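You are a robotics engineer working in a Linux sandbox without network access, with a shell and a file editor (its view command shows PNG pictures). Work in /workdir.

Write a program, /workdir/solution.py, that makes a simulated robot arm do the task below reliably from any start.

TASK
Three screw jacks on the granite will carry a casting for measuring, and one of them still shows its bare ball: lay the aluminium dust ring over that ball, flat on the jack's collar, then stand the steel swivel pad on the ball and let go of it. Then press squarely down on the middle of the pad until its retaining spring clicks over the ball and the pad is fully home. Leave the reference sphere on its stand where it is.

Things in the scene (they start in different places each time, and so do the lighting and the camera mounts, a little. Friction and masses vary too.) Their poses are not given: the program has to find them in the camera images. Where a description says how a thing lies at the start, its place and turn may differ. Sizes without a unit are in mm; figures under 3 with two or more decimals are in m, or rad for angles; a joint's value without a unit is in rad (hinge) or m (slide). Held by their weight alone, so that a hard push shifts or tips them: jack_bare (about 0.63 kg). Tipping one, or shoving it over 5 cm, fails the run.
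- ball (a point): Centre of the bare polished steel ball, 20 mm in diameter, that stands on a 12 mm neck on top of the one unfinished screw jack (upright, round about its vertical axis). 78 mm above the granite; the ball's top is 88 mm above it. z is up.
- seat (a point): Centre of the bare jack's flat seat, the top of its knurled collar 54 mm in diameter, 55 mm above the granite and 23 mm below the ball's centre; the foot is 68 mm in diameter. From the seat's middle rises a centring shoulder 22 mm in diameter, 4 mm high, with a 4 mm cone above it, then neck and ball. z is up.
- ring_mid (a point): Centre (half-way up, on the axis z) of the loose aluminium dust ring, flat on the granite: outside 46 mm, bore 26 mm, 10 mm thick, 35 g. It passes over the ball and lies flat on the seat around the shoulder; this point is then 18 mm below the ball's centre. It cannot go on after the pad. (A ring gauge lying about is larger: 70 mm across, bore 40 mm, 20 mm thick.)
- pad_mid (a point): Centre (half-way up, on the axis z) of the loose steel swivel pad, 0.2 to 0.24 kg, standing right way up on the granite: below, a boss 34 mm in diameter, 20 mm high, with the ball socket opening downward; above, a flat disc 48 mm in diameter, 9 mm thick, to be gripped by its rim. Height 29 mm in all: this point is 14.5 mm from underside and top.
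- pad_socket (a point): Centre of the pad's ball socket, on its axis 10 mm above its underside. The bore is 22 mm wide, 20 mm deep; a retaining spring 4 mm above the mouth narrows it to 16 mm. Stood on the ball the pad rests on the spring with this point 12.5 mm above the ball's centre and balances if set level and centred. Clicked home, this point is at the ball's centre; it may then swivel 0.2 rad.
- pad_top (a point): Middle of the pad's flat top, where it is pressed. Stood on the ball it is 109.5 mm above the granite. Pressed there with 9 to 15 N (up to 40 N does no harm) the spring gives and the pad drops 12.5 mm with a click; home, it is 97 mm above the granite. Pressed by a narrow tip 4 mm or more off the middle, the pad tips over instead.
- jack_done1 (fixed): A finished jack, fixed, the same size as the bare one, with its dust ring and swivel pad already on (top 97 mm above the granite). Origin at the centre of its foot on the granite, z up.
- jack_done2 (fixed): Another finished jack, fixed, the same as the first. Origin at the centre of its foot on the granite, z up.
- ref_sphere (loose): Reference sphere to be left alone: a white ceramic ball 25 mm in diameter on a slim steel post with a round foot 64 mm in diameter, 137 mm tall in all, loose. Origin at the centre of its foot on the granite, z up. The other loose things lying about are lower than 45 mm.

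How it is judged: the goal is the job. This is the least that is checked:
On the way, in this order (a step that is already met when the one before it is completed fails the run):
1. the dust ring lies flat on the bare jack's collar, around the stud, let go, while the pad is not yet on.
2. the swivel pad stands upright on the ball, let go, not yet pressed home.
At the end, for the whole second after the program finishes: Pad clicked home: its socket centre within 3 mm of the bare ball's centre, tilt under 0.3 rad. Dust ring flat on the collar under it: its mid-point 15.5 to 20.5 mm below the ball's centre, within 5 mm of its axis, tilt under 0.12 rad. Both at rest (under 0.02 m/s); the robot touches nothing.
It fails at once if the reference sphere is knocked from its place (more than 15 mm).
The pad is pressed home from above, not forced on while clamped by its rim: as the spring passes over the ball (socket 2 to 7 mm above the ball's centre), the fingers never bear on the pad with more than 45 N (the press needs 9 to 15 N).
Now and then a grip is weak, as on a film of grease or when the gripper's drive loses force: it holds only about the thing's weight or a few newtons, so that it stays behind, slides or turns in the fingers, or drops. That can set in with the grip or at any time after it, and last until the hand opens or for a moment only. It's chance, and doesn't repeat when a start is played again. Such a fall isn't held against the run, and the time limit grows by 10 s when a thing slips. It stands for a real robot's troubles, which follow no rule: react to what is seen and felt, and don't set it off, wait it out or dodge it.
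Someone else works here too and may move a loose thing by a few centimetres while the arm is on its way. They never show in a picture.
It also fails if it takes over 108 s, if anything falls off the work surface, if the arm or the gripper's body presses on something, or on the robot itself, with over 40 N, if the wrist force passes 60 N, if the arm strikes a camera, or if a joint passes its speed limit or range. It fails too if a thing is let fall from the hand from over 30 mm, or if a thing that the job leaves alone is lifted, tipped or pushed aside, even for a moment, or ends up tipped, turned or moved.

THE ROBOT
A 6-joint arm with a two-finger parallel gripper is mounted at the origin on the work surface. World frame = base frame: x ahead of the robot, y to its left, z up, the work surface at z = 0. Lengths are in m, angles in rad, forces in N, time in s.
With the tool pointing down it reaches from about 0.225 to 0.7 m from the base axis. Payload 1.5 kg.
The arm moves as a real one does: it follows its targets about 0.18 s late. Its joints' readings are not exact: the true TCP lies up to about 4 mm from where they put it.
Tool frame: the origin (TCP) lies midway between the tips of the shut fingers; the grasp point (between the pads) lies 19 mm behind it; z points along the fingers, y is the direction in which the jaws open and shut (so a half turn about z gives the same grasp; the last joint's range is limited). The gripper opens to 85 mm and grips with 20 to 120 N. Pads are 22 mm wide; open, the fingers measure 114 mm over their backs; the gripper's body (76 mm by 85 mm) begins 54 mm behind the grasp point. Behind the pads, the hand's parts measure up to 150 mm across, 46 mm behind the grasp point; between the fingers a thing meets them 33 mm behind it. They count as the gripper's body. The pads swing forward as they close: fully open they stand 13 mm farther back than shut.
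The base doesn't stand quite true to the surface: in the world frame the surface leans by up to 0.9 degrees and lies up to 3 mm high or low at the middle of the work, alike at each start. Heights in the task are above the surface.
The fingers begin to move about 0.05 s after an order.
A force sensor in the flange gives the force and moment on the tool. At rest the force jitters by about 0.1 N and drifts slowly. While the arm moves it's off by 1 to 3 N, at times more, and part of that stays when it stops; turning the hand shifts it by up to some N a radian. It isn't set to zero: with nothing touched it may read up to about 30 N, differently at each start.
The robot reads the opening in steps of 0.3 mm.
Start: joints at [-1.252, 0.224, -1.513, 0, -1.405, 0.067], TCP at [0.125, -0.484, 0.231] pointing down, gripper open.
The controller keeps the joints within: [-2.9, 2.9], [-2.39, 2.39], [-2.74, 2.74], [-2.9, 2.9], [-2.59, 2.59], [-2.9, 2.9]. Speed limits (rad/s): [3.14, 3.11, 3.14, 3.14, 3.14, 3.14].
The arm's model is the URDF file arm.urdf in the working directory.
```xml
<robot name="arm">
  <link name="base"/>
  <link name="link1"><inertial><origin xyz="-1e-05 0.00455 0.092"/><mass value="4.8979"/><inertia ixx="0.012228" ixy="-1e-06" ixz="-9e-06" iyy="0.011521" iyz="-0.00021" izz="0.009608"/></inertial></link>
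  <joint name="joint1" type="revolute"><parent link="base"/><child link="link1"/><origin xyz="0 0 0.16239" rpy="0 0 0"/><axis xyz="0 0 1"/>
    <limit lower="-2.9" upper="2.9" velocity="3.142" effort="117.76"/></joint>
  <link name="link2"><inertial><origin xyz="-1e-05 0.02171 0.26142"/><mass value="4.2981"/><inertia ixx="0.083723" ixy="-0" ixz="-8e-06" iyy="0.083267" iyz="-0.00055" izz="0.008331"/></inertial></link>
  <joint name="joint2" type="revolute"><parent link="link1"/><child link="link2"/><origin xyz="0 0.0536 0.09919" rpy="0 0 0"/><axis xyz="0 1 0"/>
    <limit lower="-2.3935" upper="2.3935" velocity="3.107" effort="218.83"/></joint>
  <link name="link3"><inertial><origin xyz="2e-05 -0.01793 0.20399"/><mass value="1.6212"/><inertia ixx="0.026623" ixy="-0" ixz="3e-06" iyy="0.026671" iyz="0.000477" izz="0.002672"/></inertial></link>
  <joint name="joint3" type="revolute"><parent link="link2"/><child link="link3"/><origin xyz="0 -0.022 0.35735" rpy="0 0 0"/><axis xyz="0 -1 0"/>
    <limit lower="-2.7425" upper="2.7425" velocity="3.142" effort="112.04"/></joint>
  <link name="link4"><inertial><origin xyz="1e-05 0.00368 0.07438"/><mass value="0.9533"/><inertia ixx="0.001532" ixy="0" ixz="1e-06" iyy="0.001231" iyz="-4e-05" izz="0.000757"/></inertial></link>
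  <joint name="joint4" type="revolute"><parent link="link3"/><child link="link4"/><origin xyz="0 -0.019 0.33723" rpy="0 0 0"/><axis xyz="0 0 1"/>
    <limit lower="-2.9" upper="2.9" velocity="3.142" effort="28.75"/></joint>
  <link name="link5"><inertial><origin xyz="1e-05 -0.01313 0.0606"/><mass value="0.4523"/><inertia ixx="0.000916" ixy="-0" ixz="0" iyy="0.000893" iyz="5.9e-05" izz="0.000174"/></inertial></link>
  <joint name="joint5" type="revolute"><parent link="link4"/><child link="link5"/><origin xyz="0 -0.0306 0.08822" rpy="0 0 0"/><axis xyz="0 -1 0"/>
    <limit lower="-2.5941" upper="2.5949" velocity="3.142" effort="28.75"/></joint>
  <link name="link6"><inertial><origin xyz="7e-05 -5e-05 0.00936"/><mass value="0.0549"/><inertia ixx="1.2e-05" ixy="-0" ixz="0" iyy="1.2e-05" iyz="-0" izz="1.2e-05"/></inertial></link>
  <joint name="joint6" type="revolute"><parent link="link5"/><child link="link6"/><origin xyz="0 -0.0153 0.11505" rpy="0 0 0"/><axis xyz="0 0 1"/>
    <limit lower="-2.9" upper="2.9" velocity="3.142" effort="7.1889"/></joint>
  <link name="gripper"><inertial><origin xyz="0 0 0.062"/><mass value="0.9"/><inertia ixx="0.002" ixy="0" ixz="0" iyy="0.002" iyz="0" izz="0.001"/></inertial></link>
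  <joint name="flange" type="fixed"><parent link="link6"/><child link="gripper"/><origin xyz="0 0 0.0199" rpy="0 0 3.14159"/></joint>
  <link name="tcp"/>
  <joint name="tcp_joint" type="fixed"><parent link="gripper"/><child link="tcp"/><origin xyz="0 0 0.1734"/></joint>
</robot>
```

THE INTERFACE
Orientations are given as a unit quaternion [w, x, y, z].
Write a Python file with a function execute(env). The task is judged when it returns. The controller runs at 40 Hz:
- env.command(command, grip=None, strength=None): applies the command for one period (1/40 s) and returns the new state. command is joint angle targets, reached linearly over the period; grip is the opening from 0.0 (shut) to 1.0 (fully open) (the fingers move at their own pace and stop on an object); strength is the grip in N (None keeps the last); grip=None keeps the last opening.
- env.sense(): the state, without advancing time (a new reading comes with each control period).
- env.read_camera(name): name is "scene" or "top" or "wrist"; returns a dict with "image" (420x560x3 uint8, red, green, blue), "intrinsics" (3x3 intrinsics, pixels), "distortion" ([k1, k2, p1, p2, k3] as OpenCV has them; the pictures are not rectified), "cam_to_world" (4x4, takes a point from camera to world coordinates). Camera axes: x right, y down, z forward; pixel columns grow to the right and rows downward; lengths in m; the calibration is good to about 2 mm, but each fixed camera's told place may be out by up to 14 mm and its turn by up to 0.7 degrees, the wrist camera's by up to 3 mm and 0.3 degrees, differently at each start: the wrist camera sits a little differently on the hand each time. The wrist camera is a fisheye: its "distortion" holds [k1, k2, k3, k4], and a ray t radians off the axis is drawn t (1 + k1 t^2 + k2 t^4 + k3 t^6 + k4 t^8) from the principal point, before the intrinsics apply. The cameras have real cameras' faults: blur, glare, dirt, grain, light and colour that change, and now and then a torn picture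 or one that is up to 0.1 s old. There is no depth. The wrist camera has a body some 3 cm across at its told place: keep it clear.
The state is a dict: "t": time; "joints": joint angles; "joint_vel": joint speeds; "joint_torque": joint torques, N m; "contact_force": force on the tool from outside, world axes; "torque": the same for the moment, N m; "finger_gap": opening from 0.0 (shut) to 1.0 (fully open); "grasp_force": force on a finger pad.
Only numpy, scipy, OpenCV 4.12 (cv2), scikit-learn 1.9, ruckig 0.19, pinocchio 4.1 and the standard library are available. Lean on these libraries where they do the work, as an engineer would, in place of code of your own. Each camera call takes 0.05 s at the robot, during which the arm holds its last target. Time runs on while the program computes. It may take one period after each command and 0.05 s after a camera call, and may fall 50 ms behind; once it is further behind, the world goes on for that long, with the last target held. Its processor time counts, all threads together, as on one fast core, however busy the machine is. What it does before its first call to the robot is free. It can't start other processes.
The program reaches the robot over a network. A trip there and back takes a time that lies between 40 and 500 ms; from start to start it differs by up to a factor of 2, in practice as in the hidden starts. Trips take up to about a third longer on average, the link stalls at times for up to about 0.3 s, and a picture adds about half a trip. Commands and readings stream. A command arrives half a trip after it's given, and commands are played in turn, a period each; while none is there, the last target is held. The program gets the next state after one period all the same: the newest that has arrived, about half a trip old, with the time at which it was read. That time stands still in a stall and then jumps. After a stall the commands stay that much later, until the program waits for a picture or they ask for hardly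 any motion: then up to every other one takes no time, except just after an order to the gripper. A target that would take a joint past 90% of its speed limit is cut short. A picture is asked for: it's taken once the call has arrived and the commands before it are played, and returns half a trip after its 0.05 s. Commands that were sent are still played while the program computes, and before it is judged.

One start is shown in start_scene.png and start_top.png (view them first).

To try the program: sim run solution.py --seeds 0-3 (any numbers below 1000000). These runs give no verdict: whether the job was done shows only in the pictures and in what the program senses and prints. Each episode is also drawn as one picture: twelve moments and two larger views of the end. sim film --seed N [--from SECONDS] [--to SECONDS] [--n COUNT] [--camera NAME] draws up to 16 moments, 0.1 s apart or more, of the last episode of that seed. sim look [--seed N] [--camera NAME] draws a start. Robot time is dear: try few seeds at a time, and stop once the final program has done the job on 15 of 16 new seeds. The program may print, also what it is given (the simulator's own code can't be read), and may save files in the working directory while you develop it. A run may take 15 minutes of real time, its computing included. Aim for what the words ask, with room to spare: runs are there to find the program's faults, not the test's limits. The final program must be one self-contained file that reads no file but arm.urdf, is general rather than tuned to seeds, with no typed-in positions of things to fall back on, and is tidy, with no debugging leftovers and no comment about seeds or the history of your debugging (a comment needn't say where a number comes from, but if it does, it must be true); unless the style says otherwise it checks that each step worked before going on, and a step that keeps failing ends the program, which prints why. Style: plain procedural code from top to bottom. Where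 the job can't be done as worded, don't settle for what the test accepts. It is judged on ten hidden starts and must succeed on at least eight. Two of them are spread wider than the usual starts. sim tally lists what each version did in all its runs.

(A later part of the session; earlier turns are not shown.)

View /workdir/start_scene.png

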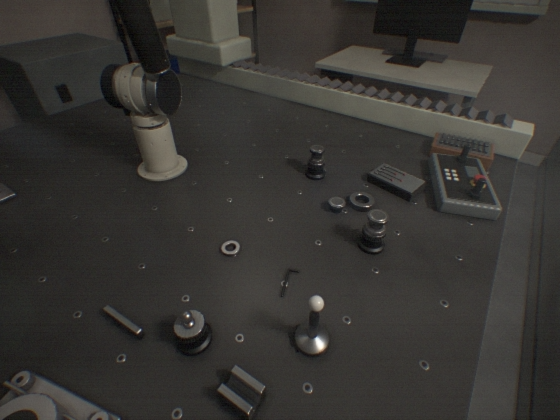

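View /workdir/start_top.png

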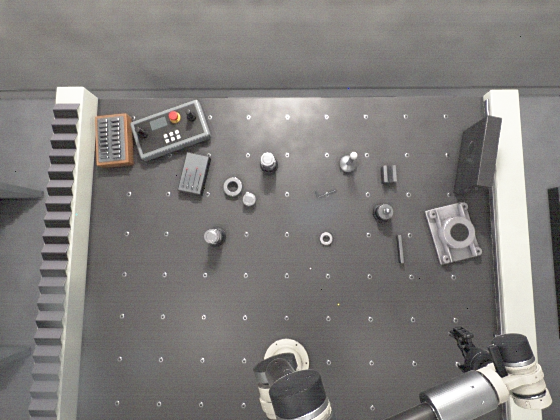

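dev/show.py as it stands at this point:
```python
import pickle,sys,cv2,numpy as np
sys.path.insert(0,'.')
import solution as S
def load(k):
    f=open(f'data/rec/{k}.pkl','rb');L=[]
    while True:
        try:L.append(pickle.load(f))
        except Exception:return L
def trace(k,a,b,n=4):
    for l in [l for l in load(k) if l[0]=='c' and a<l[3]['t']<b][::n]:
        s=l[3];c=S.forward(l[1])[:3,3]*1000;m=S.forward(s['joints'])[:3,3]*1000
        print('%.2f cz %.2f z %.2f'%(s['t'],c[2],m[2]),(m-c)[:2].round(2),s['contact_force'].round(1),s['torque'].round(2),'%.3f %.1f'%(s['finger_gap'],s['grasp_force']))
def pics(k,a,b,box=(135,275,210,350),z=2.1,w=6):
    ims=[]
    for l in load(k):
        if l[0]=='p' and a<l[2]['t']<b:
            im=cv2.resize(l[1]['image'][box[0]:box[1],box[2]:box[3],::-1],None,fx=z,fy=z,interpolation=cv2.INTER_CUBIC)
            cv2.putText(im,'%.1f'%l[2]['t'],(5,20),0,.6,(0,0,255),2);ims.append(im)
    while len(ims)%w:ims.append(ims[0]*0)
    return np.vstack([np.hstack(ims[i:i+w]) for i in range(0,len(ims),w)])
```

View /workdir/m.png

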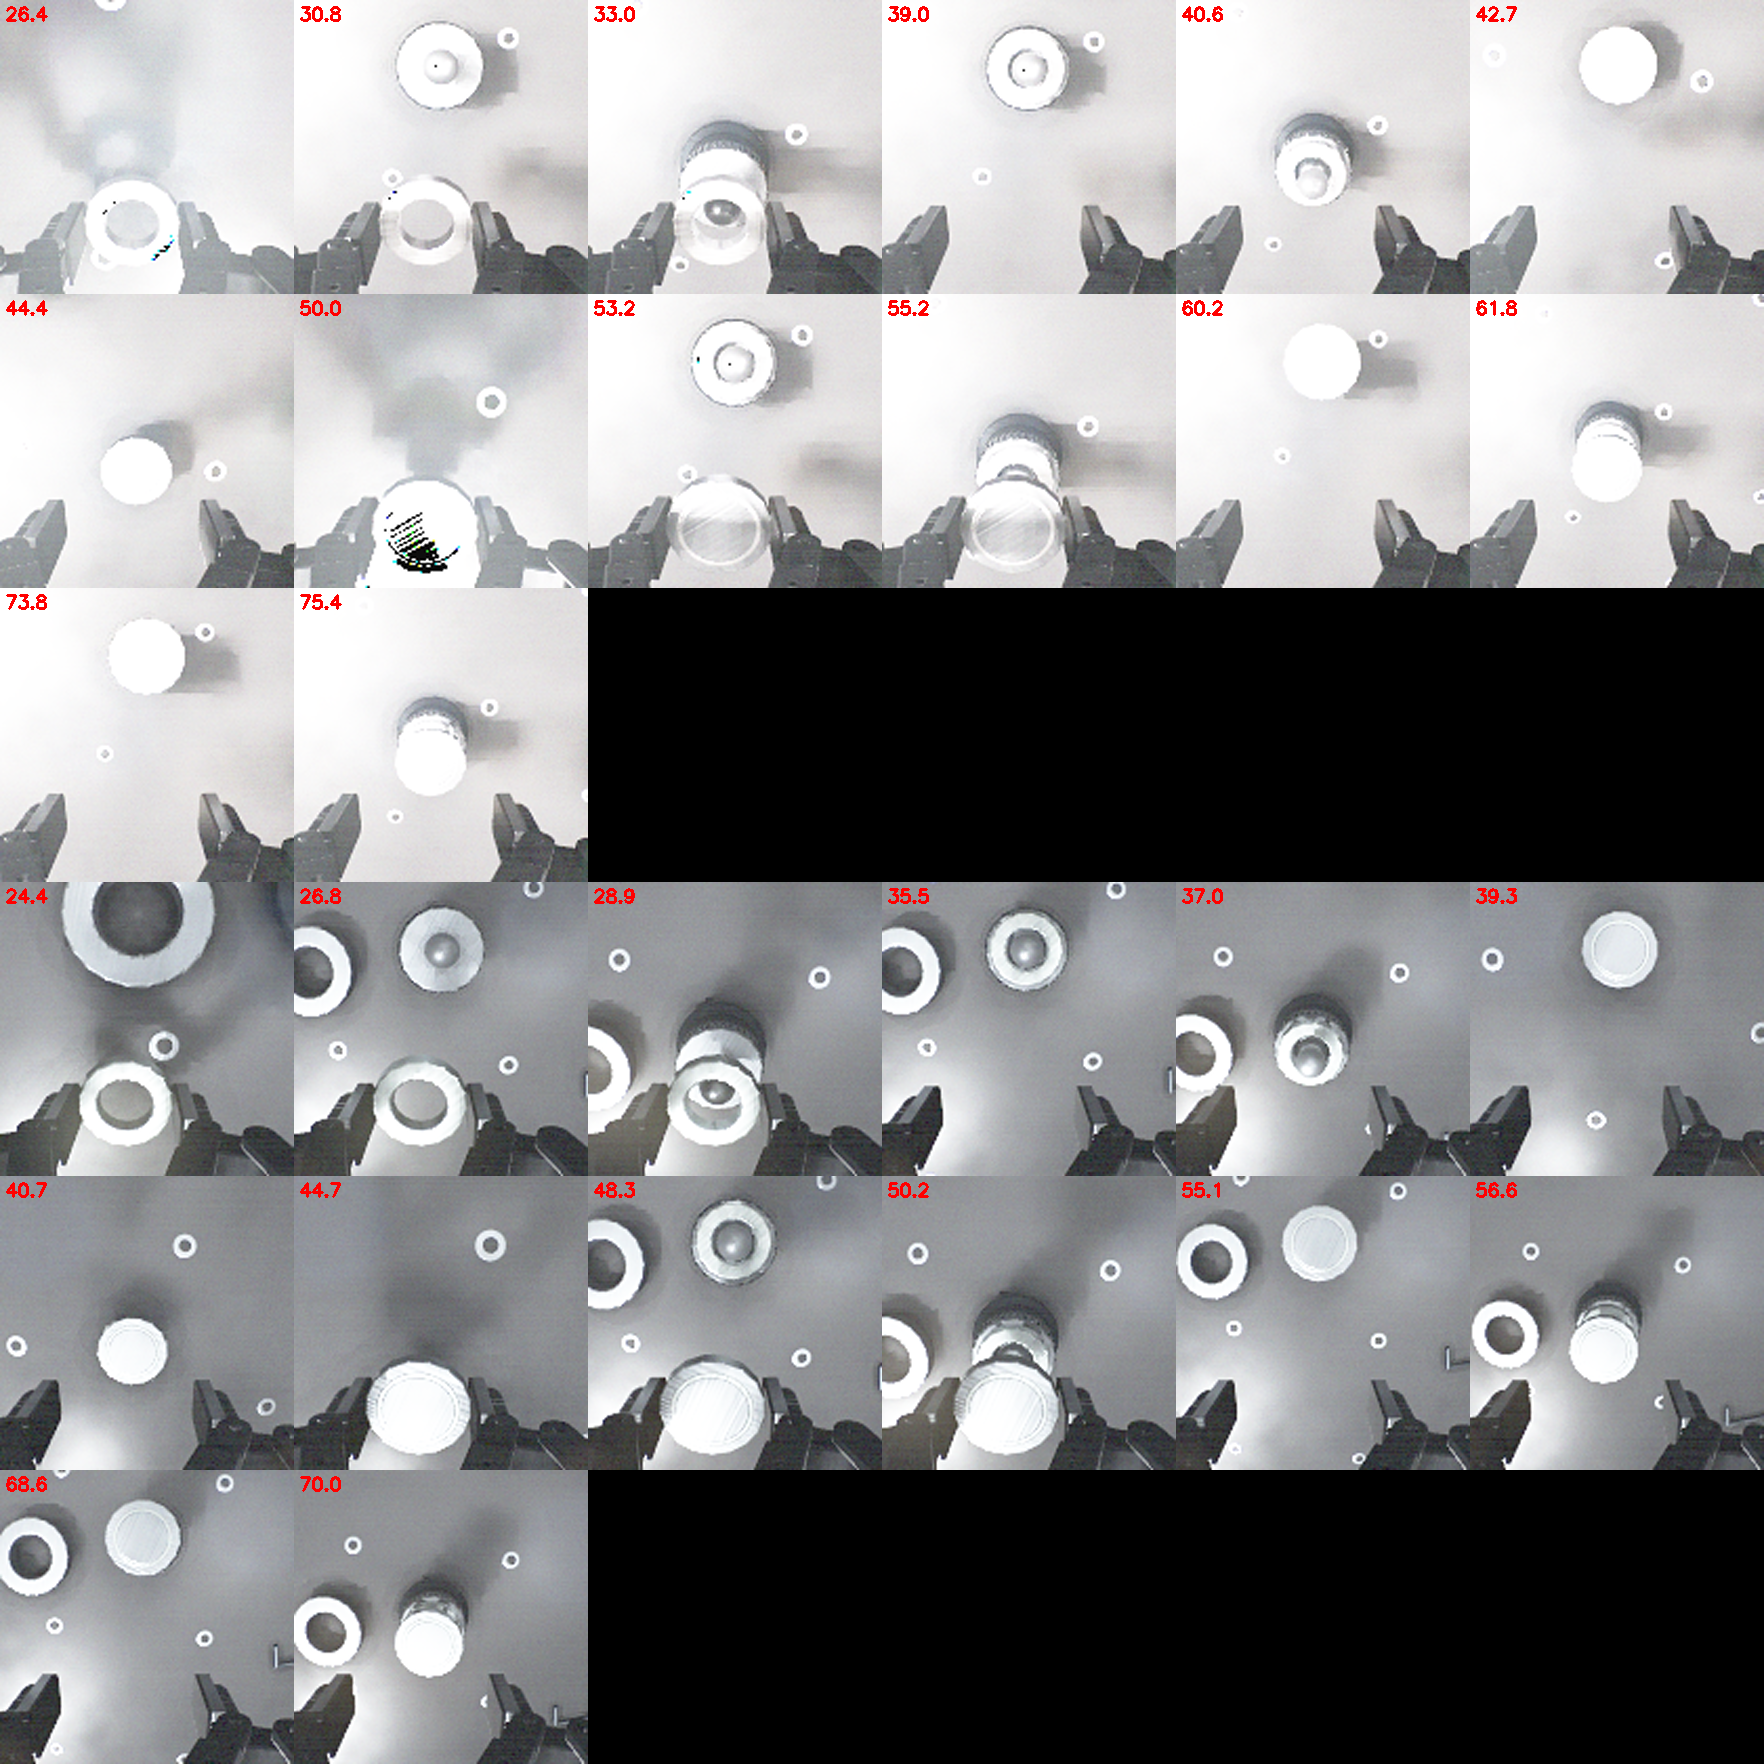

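```bash
cd /workdir; cat > dev/z.py <<'E'
import sys;sys.path.insert(0,'dev')
from show import *
from types import SimpleNamespace as N
def getpics(k):
    L=load(k);P=[l for l in L if l[0]=='p'];told=np.linalg.inv(S.forward(P[0][2]['joints']))@P[0][1]['cam_to_world']
    out=[N(t=l[2]['t'],state=l[2],grey=cv2.GaussianBlur(l[1]['image'].astype(np.float32).mean(2),(0,0),.6),intrinsics=l[1]['intrinsics'],distortion=l[1]['distortion'],tool=l[1]['cam_to_world']@np.linalg.inv(told)) for l in P]
    return N(mount=told,told_mount=told,state={'t':0}),out
if __name__=='__main__':
  rows=[]
  for k,c,ts in [('254bfb',[.3994,.3279,.0599],[10.8,30.8,39,53.2]),('cbb44c',[.6931,.0707,.0591],[10.6,26.8,35.5,48.3])]:
    bot,P=getpics(k);r=[]
    for t in ts:
        p=min(P,key=lambda p:abs(p.t-t));g=S.level_grid(np.array(c),.045,.045,.0002)
        im=cv2.cvtColor(np.clip(S.sample(bot,p,g),0,255).astype(np.uint8),8)
        for a in np.linspace(0,6.28,24):cv2.circle(im,(int(225+135*np.cos(a)),int(225+135*np.sin(a))),1,(0,0,255),-1)
        cv2.circle(im,(225,225),1,(0,0,255),-1);r.append(im[:450,:450])
    rows.append(np.hstack(r))
  cv2.imwrite('m.png',np.vstack(rows))
E
python dev/z.py; python -c "
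import sys;sys.path.insert(0,'dev')
from show import *
trace('cbb44c',30.2,34.4,5)"
```

View /workdir/m.png

```text
30.21 cz 61.83 z 70.05 [-0.02  0.05] [ 3.2  0.2 -4.6] [0.02 0.04 0.01] 0.525 20.5
30.33 cz 61.83 z 65.58 [-0.1   0.04] [ 3.1 -0.4 -3.7] [0.02 0.04 0.02] 0.525 20.5
30.44 cz 61.83 z 63.09 [-0.13  0.03] [ 4.  -0.  -3.7] [0.02 0.03 0.01] 0.525 20.5
30.57 cz 61.83 z 62.05 [-0.05  0.04] [ 3.7 -0.2 -4.1] [0.03 0.03 0.01] 0.525 20.5
30.72 cz 61.83 z 61.98 [0.05 0.06] [ 3.6  0.2 -3.8] [0.02 0.04 0.01] 0.525 20.5
30.83 cz 61.80 z 61.94 [0.05 0.06] [ 3.4 -0.2 -3.8] [0.03 0.04 0.01] 0.525 20.5
30.97 cz 61.61 z 61.92 [0.03 0.05] [ 3.4  0.  -3.9] [0.02 0.05 0.01] 0.525 20.5
31.08 cz 61.42 z 61.92 [0.03 0.05] [ 3.3  0.2 -4. ] [ 0.02  0.05 -0.  ] 0.525 20.5
31.21 cz 61.23 z 61.90 [0.01 0.05] [ 3.4  0.2 -4. ] [0.03 0.05 0.  ] 0.525 20.5
31.35 cz 61.05 z 61.84 [-0.05  0.04] [ 3.3 -0.1 -3.7] [ 0.02  0.04 -0.  ] 0.525 20.5
31.46 cz 60.86 z 61.78 [-0.11  0.03] [ 3.2  0.  -3.5] [0.02 0.06 0.01] 0.525 20.5
31.58 cz 60.67 z 61.12 [0.09 0.07] [ 3.  -0.4 -3.9] [0.02 0.04 0.01] 0.525 20.5
31.70 cz 60.48 z 60.94 [0.05 0.06] [ 2.7 -0.4 -3.5] [0.02 0.03 0.  ] 0.525 20.5
31.84 cz 60.30 z 60.93 [0.04 0.06] [ 2.9 -0.3 -3.5] [ 0.01  0.04 -0.  ] 0.525 20.5
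31.97 cz 60.11 z 60.46 [-0.12  0.03] [ 3.   0.1 -3.9] [0.02 0.04 0.01] 0.525 20.5
32.09 cz 59.92 z 60.43 [-0.08  0.04] [ 3.1  0.2 -3.7] [0.01 0.04 0.01] 0.525 20.5
32.22 cz 59.73 z 60.43 [-0.08  0.04] [ 2.9 -0.1 -3.7] [0.02 0.04 0.01] 0.525 20.5
32.34 cz 59.55 z 60.44 [-0.07 -0.  ] [ 3.   0.2 -3.9] [0.02 0.04 0.01] 0.525 20.5
32.47 cz 59.36 z 60.03 [ 0.23 -0.17] [ 2.9 -0.  -3.5] [0.02 0.04 0.01] 0.525 20.5
32.59 cz 59.17 z 59.64 [ 0.11 -0.18] [ 2.5 -0.2 -3.6] [ 0.02  0.05 -0.  ] 0.525 20.6
32.72 cz 58.98 z 59.64 [ 0.11 -0.19] [ 2.6  0.1 -3.2] [0.03 0.06 0.  ] 0.525 20.6
32.85 cz 58.80 z 59.57 [ 0.13 -0.18] [ 2.1 -0.2  0.7] [ 0.03  0.17 -0.  ] 0.525 20.8
32.96 cz 58.80 z 59.56 [ 0.13 -0.19] [1.9 0.  1.1] [0.02 0.2  0.  ] 0.525 20.9
33.09 cz 58.80 z 59.56 [ 0.13 -0.19] [ 2.  -0.2  1.2] [0.02 0.2  0.01] 0.525 20.9
33.20 cz 58.80 z 58.77 [ 0.16 -0.17] [ 3.1 -0.5 -3.3] [0.02 0.04 0.  ] 0.636 0.0
33.34 cz 58.89 z 58.16 [-0.18 -0.23] [ 3.  -0.2 -3.1] [ 0.01  0.04 -0.  ] 0.751 0.0
33.45 cz 62.67 z 58.16 [-0.17 -0.23] [ 3.4 -0.3 -3.3] [0.02 0.04 0.01] 0.751 0.0
33.60 cz 74.37 z 58.16 [-0.18 -0.23] [ 2.9 -0.3 -3.3] [0.02 0.03 0.  ] 0.751 0.0
33.70 cz 90.95 z 58.16 [-0.18 -0.23] [ 2.8 -0.2 -3.3] [ 0.01  0.03 -0.  ] 0.751 0.0
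33.80 cz 104.19 z 58.16 [-0.17 -0.22] [ 3.2 -0.3 -3.2] [0.02 0.04 0.01] 0.751 0.0
33.97 cz 109.50 z 62.68 [-3.25 -0.68] [ 3.5 -1.1 -5.5] [ 0.01  0.06 -0.  ] 0.751 0.0
34.10 cz 109.84 z 82.37 [-0.97 -0.35] [ 2.3 -0.3 -4.7] [0.01 0.03 0.02] 0.751 0.0
34.21 cz 111.57 z 97.53 [ 6.73 -0.46] [ 2.7 -1.1 -3.7] [0.01 0.04 0.  ] 0.751 0.0
34.35 cz 118.10 z 107.31 [31.18 -1.54] [ 3.5 -1.1 -3.8] [0.02 0.04 0.  ] 0.751 0.0
```

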